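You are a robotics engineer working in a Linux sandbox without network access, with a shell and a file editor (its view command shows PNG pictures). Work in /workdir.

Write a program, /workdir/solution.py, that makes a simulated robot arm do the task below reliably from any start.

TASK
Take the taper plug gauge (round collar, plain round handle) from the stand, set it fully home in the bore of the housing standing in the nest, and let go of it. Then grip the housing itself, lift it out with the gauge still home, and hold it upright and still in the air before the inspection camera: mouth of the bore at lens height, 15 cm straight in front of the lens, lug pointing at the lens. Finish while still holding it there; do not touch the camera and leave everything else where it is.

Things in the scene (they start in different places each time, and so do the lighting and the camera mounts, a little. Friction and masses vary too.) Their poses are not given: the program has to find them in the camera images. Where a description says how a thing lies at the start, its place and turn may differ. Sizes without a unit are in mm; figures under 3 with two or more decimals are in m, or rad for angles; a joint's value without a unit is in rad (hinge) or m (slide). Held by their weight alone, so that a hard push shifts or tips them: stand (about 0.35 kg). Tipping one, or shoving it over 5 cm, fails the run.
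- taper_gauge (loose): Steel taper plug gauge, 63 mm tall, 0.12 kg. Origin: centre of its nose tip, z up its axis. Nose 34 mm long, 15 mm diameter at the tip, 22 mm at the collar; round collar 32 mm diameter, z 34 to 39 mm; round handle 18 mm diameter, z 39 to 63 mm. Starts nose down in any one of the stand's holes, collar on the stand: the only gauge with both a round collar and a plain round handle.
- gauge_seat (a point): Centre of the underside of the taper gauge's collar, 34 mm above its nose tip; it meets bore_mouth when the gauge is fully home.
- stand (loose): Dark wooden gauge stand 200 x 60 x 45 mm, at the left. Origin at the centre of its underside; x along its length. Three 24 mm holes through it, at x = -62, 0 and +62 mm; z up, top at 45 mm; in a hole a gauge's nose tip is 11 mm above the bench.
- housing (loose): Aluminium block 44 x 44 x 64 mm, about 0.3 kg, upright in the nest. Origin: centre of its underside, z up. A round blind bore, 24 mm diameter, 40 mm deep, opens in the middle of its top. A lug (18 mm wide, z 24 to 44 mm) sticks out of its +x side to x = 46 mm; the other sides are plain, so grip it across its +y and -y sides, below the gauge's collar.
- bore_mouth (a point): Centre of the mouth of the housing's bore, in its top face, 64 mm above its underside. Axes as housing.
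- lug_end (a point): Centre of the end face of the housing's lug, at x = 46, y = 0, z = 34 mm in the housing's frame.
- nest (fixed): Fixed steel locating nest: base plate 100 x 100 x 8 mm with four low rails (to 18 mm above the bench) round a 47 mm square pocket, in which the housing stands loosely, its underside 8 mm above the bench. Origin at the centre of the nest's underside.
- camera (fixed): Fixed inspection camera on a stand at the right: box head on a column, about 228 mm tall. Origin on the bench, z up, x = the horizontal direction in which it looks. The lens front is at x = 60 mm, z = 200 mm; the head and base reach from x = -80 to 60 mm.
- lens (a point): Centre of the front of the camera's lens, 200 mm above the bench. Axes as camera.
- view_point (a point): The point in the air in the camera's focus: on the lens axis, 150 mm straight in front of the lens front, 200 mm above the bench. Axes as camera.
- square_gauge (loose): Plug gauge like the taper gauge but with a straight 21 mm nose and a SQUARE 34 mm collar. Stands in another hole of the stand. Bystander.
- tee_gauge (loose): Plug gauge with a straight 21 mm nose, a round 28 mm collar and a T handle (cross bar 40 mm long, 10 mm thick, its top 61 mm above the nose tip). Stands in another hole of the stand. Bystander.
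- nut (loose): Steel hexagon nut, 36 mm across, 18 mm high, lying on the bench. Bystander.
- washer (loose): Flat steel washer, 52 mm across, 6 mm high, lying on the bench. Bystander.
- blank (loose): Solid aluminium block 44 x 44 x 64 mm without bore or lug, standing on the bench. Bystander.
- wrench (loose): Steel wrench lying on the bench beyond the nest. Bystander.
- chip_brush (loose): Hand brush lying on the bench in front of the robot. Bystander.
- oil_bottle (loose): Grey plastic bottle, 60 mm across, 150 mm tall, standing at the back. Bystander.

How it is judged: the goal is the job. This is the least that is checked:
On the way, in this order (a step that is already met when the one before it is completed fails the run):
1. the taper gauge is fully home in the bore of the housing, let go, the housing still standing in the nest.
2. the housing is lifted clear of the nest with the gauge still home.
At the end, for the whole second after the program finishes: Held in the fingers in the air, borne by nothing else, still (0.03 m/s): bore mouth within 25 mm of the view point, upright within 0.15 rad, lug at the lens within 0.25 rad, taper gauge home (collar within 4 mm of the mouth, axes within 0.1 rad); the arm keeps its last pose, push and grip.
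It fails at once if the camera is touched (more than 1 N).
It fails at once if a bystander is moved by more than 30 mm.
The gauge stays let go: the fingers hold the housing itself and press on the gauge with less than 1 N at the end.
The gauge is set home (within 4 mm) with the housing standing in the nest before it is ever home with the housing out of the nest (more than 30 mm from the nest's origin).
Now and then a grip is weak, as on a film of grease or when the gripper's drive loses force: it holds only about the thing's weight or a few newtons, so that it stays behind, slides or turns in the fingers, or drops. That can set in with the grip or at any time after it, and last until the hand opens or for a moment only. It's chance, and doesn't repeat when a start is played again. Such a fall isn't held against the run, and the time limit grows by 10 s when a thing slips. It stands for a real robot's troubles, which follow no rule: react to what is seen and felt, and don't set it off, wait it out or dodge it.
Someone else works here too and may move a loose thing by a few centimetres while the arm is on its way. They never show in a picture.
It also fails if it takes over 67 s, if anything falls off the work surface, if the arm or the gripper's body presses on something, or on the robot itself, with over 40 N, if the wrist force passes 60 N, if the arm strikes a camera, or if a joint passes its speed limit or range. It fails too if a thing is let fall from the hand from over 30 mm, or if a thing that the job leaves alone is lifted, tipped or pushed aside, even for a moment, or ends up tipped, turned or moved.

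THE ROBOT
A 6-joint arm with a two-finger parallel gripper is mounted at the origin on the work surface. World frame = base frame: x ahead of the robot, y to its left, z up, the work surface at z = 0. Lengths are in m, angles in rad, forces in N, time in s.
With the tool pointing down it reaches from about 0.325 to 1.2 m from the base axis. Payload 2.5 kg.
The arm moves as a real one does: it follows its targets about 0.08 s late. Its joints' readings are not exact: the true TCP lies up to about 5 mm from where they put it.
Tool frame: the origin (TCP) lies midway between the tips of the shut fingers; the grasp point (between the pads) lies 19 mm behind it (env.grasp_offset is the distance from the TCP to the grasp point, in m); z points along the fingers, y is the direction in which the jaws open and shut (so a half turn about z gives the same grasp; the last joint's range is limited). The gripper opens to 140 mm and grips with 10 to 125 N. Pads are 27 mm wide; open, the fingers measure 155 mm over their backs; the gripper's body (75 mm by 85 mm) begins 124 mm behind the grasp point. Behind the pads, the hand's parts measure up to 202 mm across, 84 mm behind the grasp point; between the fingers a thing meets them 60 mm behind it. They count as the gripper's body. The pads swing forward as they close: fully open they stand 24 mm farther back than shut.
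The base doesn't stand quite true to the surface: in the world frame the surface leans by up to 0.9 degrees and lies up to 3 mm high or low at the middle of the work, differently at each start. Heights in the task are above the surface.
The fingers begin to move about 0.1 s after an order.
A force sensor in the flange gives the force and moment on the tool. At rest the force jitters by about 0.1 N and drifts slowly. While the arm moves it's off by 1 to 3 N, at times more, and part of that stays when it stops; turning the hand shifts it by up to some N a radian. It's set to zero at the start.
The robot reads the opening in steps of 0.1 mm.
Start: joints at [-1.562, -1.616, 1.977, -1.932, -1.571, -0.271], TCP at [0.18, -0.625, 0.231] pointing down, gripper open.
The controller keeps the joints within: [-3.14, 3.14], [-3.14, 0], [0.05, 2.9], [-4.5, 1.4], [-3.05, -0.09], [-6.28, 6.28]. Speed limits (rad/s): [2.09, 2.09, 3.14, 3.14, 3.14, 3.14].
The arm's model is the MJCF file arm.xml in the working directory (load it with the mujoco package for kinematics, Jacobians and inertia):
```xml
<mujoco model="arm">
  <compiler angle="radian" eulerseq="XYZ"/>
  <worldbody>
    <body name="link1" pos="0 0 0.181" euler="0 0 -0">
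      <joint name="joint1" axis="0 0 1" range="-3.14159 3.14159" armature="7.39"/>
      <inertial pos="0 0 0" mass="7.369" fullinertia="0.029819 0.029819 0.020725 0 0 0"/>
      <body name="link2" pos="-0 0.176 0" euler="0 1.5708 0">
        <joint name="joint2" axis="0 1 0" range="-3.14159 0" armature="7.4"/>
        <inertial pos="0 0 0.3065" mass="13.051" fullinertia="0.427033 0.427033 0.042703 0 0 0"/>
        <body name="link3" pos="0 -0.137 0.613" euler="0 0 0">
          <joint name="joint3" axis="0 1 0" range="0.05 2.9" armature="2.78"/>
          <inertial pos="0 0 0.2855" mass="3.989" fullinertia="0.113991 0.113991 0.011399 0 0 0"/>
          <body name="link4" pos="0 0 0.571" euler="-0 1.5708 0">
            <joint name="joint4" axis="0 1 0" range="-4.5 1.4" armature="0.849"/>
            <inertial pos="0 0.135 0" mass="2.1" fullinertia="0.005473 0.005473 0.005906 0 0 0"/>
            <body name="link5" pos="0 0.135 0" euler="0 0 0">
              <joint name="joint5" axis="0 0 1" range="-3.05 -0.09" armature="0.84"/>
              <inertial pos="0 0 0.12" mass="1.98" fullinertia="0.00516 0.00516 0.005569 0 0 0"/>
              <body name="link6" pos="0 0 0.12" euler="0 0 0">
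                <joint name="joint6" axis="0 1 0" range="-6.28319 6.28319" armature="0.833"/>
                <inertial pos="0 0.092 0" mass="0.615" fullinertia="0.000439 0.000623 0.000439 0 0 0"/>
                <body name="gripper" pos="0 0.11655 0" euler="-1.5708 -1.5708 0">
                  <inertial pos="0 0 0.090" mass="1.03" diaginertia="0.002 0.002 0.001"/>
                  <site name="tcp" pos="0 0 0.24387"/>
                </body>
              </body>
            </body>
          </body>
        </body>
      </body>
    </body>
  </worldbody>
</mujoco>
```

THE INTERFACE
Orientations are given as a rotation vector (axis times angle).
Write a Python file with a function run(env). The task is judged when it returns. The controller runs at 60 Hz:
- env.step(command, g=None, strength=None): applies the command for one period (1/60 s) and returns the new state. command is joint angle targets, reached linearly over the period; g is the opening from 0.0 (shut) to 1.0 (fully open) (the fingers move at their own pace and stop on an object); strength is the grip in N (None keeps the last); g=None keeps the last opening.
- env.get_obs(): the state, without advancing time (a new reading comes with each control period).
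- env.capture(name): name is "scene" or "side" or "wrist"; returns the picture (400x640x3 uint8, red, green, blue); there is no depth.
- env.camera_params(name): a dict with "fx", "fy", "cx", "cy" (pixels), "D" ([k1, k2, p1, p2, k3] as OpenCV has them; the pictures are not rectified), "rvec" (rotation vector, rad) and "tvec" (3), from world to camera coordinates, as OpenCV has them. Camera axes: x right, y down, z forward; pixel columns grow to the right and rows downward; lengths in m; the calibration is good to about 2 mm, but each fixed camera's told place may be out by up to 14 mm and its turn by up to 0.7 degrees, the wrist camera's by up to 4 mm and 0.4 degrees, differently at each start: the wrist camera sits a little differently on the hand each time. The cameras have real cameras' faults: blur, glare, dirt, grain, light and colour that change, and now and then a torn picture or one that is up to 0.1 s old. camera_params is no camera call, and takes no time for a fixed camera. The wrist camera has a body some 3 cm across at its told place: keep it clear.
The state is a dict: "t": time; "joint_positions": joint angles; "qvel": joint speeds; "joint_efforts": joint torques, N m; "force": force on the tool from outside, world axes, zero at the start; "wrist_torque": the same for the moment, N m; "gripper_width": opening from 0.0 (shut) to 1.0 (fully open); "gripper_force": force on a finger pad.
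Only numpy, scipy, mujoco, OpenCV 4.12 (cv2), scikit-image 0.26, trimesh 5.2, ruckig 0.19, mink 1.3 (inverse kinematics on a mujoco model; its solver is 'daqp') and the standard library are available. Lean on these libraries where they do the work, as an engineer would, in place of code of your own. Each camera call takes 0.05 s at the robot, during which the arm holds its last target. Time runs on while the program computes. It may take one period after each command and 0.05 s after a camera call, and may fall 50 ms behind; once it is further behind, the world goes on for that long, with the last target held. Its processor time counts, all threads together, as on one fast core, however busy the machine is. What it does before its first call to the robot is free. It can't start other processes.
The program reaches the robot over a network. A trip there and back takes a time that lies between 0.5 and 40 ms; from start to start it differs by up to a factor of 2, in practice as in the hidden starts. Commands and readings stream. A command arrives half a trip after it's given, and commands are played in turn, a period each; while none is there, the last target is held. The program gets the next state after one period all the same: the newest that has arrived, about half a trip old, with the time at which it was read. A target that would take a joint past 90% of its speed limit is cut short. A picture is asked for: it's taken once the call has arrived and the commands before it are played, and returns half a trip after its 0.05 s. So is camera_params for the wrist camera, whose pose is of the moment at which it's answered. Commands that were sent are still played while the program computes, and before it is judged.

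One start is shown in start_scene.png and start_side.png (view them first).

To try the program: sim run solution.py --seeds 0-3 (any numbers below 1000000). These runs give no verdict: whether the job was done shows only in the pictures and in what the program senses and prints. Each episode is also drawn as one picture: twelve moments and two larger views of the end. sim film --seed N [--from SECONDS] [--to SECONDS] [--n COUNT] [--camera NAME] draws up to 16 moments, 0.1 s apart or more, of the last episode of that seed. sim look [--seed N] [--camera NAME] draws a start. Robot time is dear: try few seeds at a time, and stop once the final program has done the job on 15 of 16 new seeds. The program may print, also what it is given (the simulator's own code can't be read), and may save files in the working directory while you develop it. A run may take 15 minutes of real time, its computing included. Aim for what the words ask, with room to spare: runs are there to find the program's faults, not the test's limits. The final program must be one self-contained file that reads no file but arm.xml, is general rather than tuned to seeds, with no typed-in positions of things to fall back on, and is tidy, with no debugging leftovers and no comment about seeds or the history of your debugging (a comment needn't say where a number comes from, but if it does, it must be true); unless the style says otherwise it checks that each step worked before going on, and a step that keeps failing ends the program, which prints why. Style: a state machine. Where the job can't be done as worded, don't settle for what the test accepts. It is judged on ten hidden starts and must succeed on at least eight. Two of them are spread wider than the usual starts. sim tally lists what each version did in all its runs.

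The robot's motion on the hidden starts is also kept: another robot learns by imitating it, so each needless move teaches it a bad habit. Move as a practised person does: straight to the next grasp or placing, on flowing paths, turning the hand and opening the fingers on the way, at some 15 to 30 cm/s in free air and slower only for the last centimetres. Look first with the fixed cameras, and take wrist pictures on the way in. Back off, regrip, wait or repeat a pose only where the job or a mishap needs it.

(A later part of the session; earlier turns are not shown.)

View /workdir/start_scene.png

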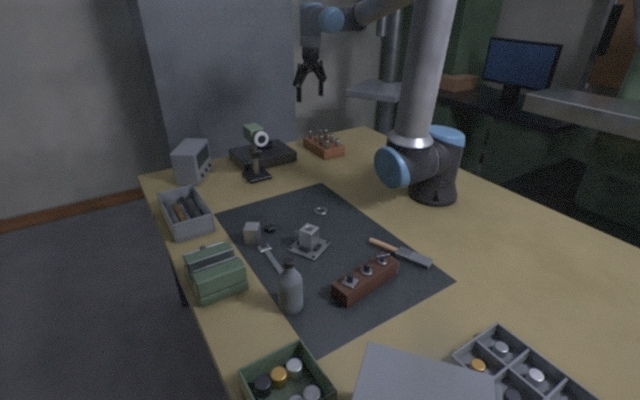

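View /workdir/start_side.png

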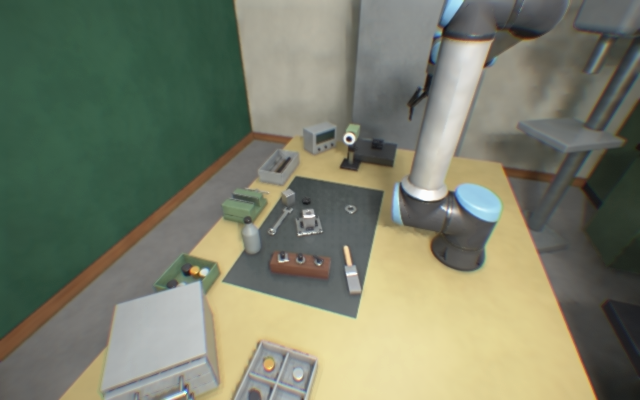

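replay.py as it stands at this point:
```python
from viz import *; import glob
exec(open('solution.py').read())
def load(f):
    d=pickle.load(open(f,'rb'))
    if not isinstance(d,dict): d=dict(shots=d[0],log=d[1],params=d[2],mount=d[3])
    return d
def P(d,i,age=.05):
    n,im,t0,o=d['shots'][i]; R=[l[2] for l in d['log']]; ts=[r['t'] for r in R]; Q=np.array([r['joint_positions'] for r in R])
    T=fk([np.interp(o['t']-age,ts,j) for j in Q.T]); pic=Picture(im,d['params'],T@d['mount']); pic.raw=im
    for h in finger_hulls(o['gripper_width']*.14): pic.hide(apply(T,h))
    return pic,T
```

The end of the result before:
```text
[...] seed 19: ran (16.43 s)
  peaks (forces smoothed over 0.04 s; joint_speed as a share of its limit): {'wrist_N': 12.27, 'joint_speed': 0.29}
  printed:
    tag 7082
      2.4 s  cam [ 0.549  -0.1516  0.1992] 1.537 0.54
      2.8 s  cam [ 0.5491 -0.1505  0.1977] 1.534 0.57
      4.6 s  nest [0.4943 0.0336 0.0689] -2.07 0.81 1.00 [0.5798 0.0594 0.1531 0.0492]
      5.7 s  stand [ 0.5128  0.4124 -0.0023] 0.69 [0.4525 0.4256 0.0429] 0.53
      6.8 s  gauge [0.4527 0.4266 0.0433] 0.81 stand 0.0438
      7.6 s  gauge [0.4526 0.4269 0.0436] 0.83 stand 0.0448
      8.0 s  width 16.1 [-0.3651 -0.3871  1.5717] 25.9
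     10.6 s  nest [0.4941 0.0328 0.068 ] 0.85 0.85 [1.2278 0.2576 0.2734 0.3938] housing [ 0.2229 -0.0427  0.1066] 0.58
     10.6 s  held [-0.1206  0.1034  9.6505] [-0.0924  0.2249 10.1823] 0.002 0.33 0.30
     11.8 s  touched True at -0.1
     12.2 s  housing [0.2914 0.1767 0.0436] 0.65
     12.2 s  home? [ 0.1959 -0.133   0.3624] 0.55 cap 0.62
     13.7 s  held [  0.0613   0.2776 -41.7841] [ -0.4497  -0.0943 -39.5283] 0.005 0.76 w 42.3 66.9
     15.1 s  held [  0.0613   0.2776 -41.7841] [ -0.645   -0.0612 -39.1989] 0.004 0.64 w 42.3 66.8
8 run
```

```bash
cd /workdir; cat > t7.py <<'E'
from replay import *
d=load('data/r_0267.pkl'); ims=[]
for i in (7,8,9,10):
    pic,T=P(d,i); ims.append(overlay(pic.raw,pic,[(HOUSING,d['job']['housing'])],3,size=(640,640)) if i>8 else cv2.resize(pic.raw[80:293,220:433],(640,640)))
for q,g,o in d['log']:
    if 10.4<o['t']<11 or o['t']>11.8: print(round(o['t'],2),fk(q)[:3,3]*1e3,fk(o['joint_positions'])[:3,3]*1e3,round(o['gripper_width']*140,1),round(o['gripper_force'],1),o['force'],o['wrist_torque'])
print(d['job']['housing'])
d=load('data/r_8312.pkl')
ims+=[cv2.resize(d['shots'][k][1],(640,640)) for k in (-2,-1)]
for q,g,o in d['log']:
    if 7.4<o['t']<8.3: print(round(o['t'],2),round(fk(o['joint_positions'])[2,3]*1e3,1),round(o['gripper_width']*140,1),round(o['gripper_force'],1),o['force'])
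save('t.png',sheet(ims,3))
E
python t7.py; sim film --seed 15 --from 10 --to 12.1 --n 8 --camera wrist
```

View /workdir/t.png

```text
picture: /workdir/pics/part_0_15.png
Traceback (most recent call last):
  File "/workdir/t7.py", line 2, in <module>
    d=load('data/r_0267.pkl'); ims=[]
  File "/workdir/replay.py", line 4, in load
    d=pickle.load(open(f,'rb'))
                  ~~~~^^^^^^^^
FileNotFoundError: [Errno 2] No such file or directory: 'data/r_0267.pkl'
```

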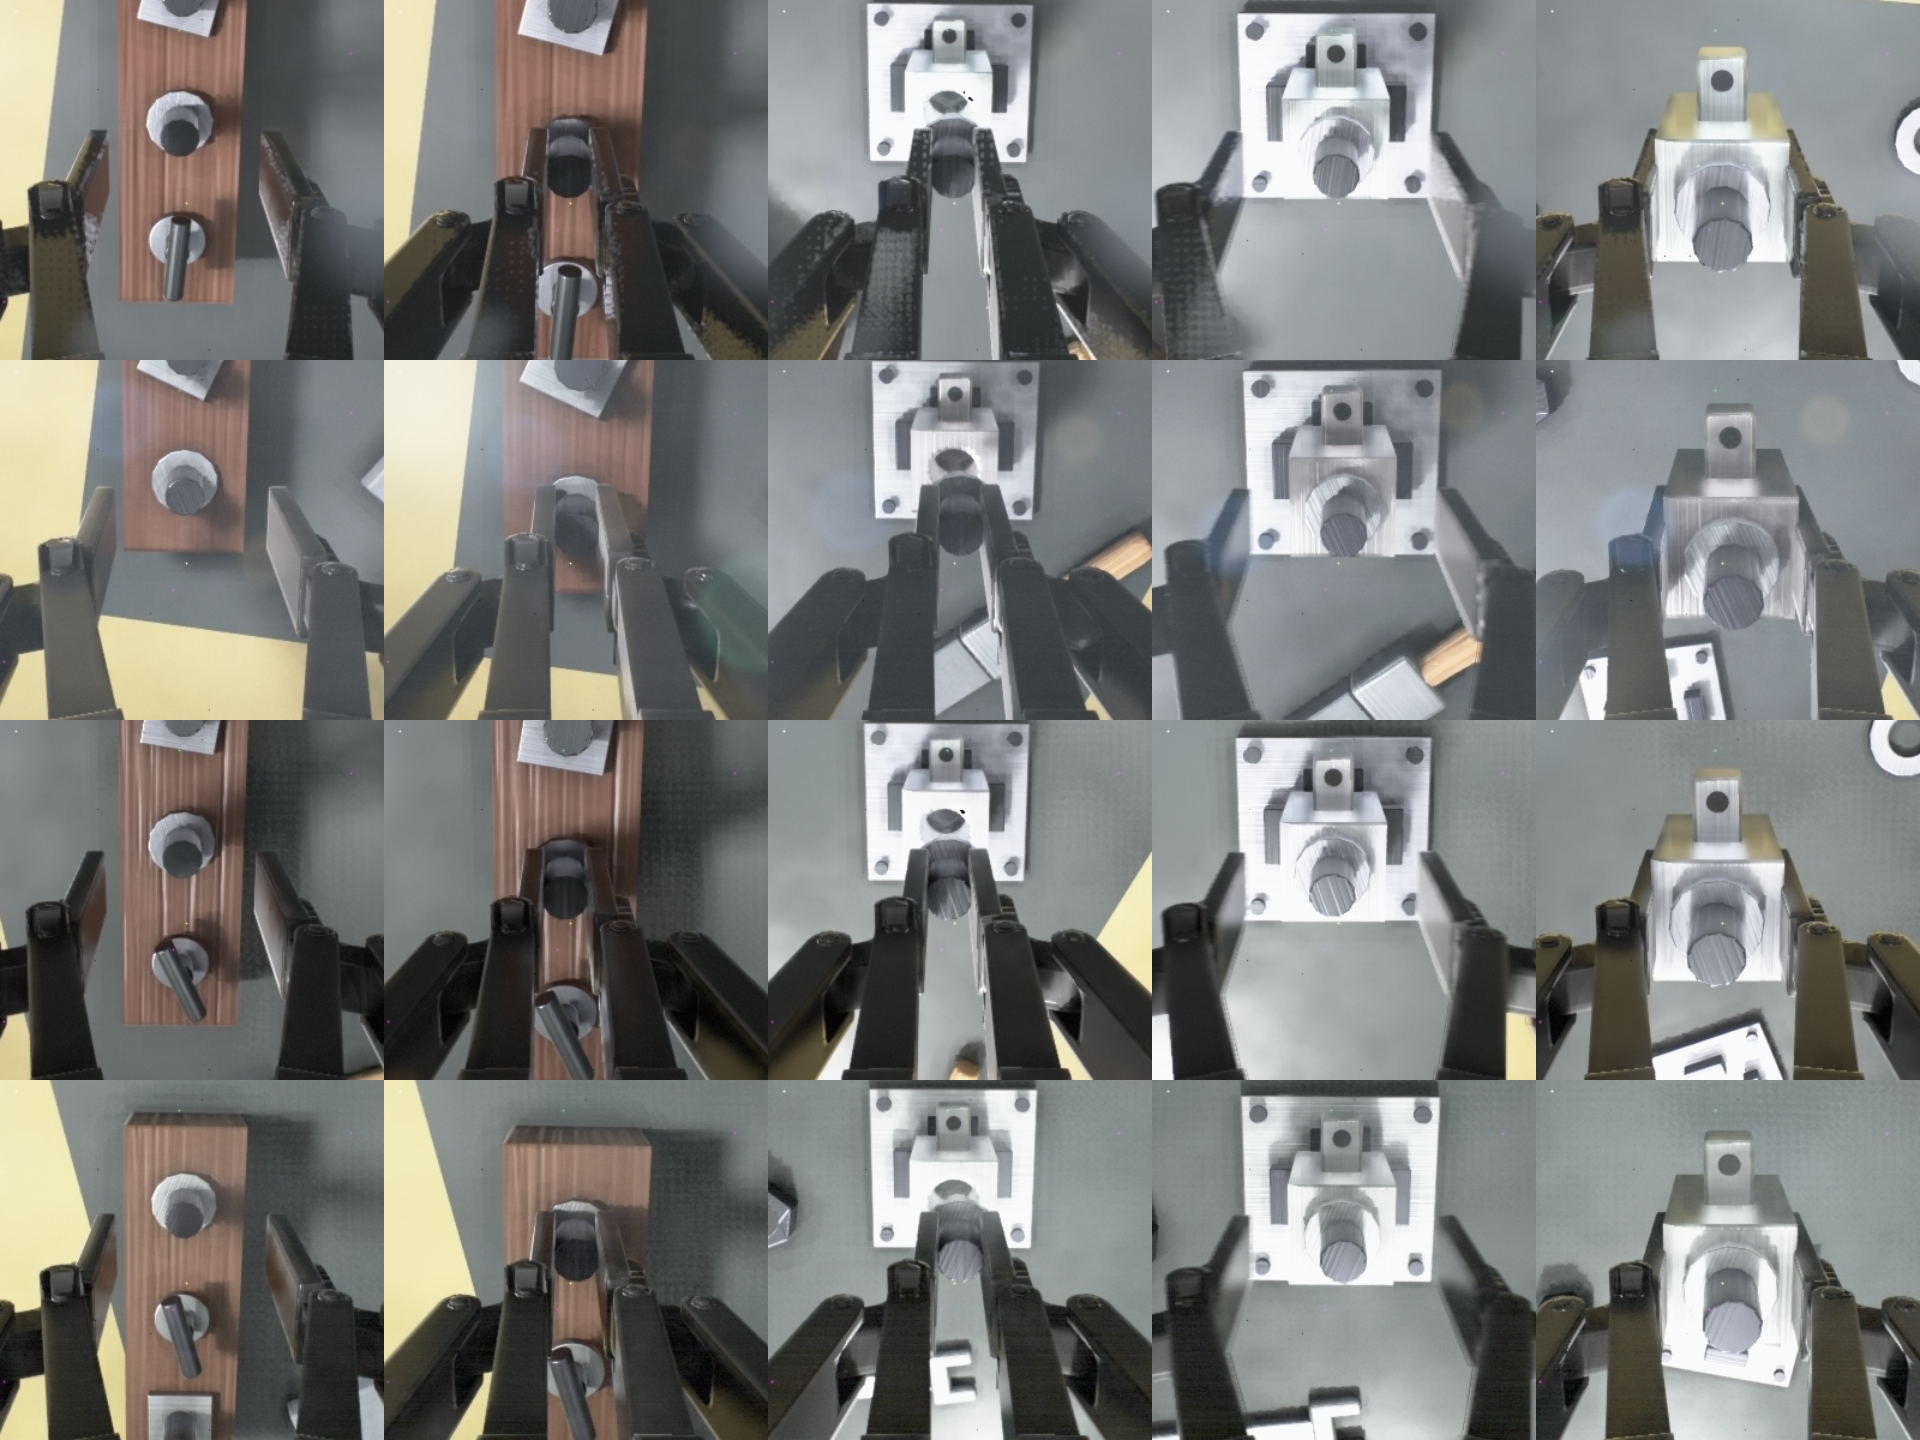

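View /workdir/pics/part_0_15.png

```bash
cd /workdir; cat > t7.py <<'E'
from replay import *
d=load('data/r_8312.pkl')
save('t.png',np.hstack([d['shots'][k][1] for k in (-2,-1)]))
for q,g,o in d['log'][::2]:
    if 7.4<o['t']<8.3: print(round(o['t'],2),round(fk(o['joint_positions'])[2,3]*1e3,1),round(o['gripper_width']*140,1),round(o['gripper_force'],1),o['force'])
E
python t7.py
```

View /workdir/t.png

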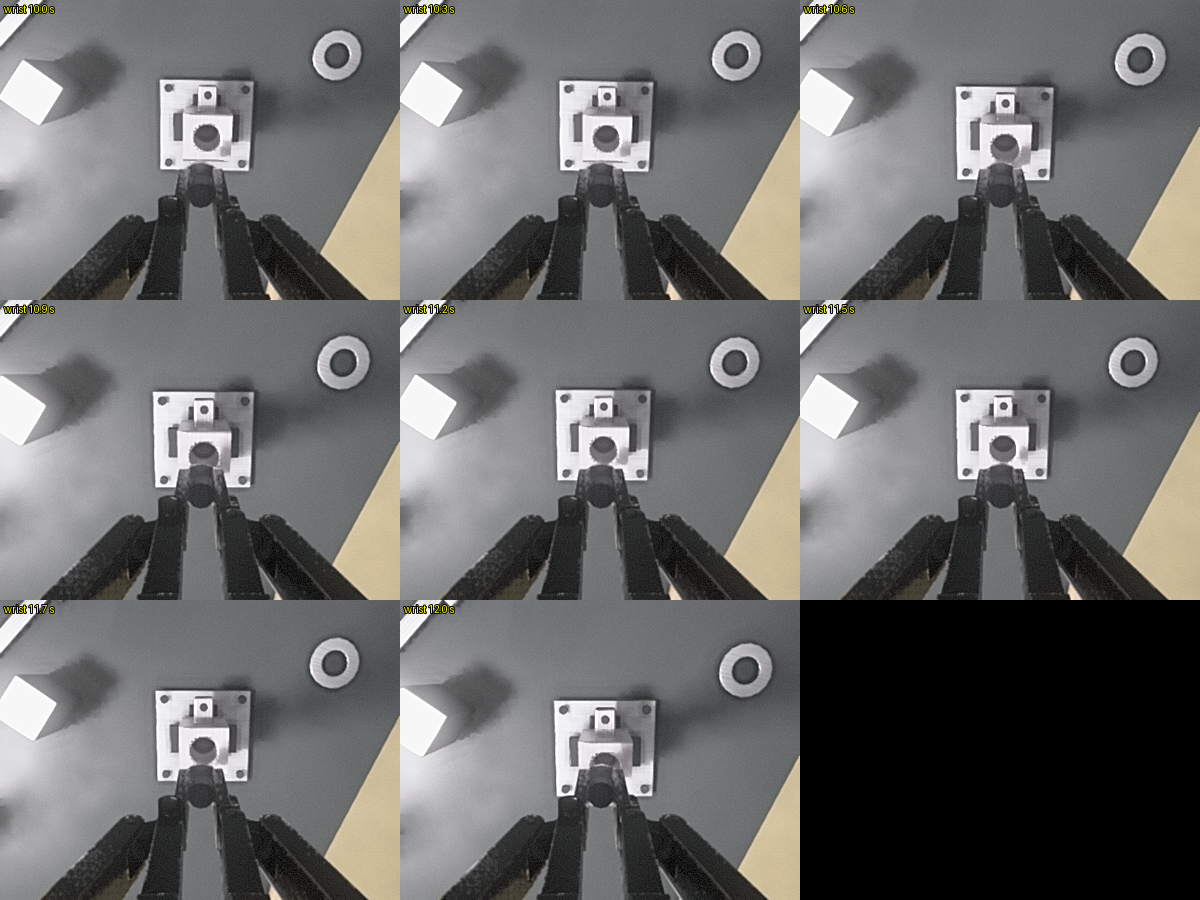

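```text
7.43 51.7 35.7 0.0 [ 2.5275  1.6014 -0.3329]
7.47 51.7 27.4 0.0 [2.4405 1.5257 0.0914]
7.5 51.7 19.1 0.0 [ 2.3468  1.6407 -0.2024]
7.53 51.8 16.1 26.0 [1.3953 1.0149 2.4353]
7.57 51.8 16.1 26.1 [1.771  1.5465 1.9927]
7.6 51.8 16.1 26.1 [1.801  1.6828 2.4703]
7.63 51.8 16.1 26.1 [1.8297 1.5346 2.3652]
7.67 51.8 16.1 26.0 [2.2452 1.7575 1.8168]
7.7 51.9 16.1 25.9 [3.0449 1.5096 0.0113]
7.73 52.0 16.1 25.6 [ 2.686   1.2034 -1.8781]
7.77 52.5 16.1 25.6 [ 2.6902  1.1504 -2.7244]
7.8 53.6 17.2 9.5 [ 1.8688  1.4374 -2.5081]
7.83 55.5 17.4 6.4 [ 2.1098  1.0836 -2.7245]
7.87 58.3 17.4 5.5 [ 2.4914  1.1102 -1.8573]
7.9 62.1 17.4 4.8 [ 2.5746  2.3683 -2.8601]
7.93 66.8 17.4 3.5 [ 2.2348  1.7798 -2.8044]
7.97 72.5 17.3 1.2 [ 1.5426  0.9896 -1.9201]
8.0 78.9 6.1 0.0 [ 2.5802  2.0411 -1.1396]
8.03 85.7 0.6 0.0 [ 1.9519  1.1865 -0.8967]
8.07 92.8 0.1 0.0 [ 2.987   1.3308 -0.1625]
8.1 99.6 0.0 0.0 [ 2.5384  1.3521 -0.9802]
8.13 105.5 0.0 0.0 [2.6592 2.6105 1.7007]
8.17 110.0 0.0 0.0 [2.1842 1.3161 1.9038]
8.2 113.0 0.0 0.0 [2.9468 1.0522 2.6347]
8.23 114.6 0.0 0.0 [2.62   1.5729 1.9324]
8.27 115.2 0.0 0.0 [2.5459 1.7163 0.2796]
```

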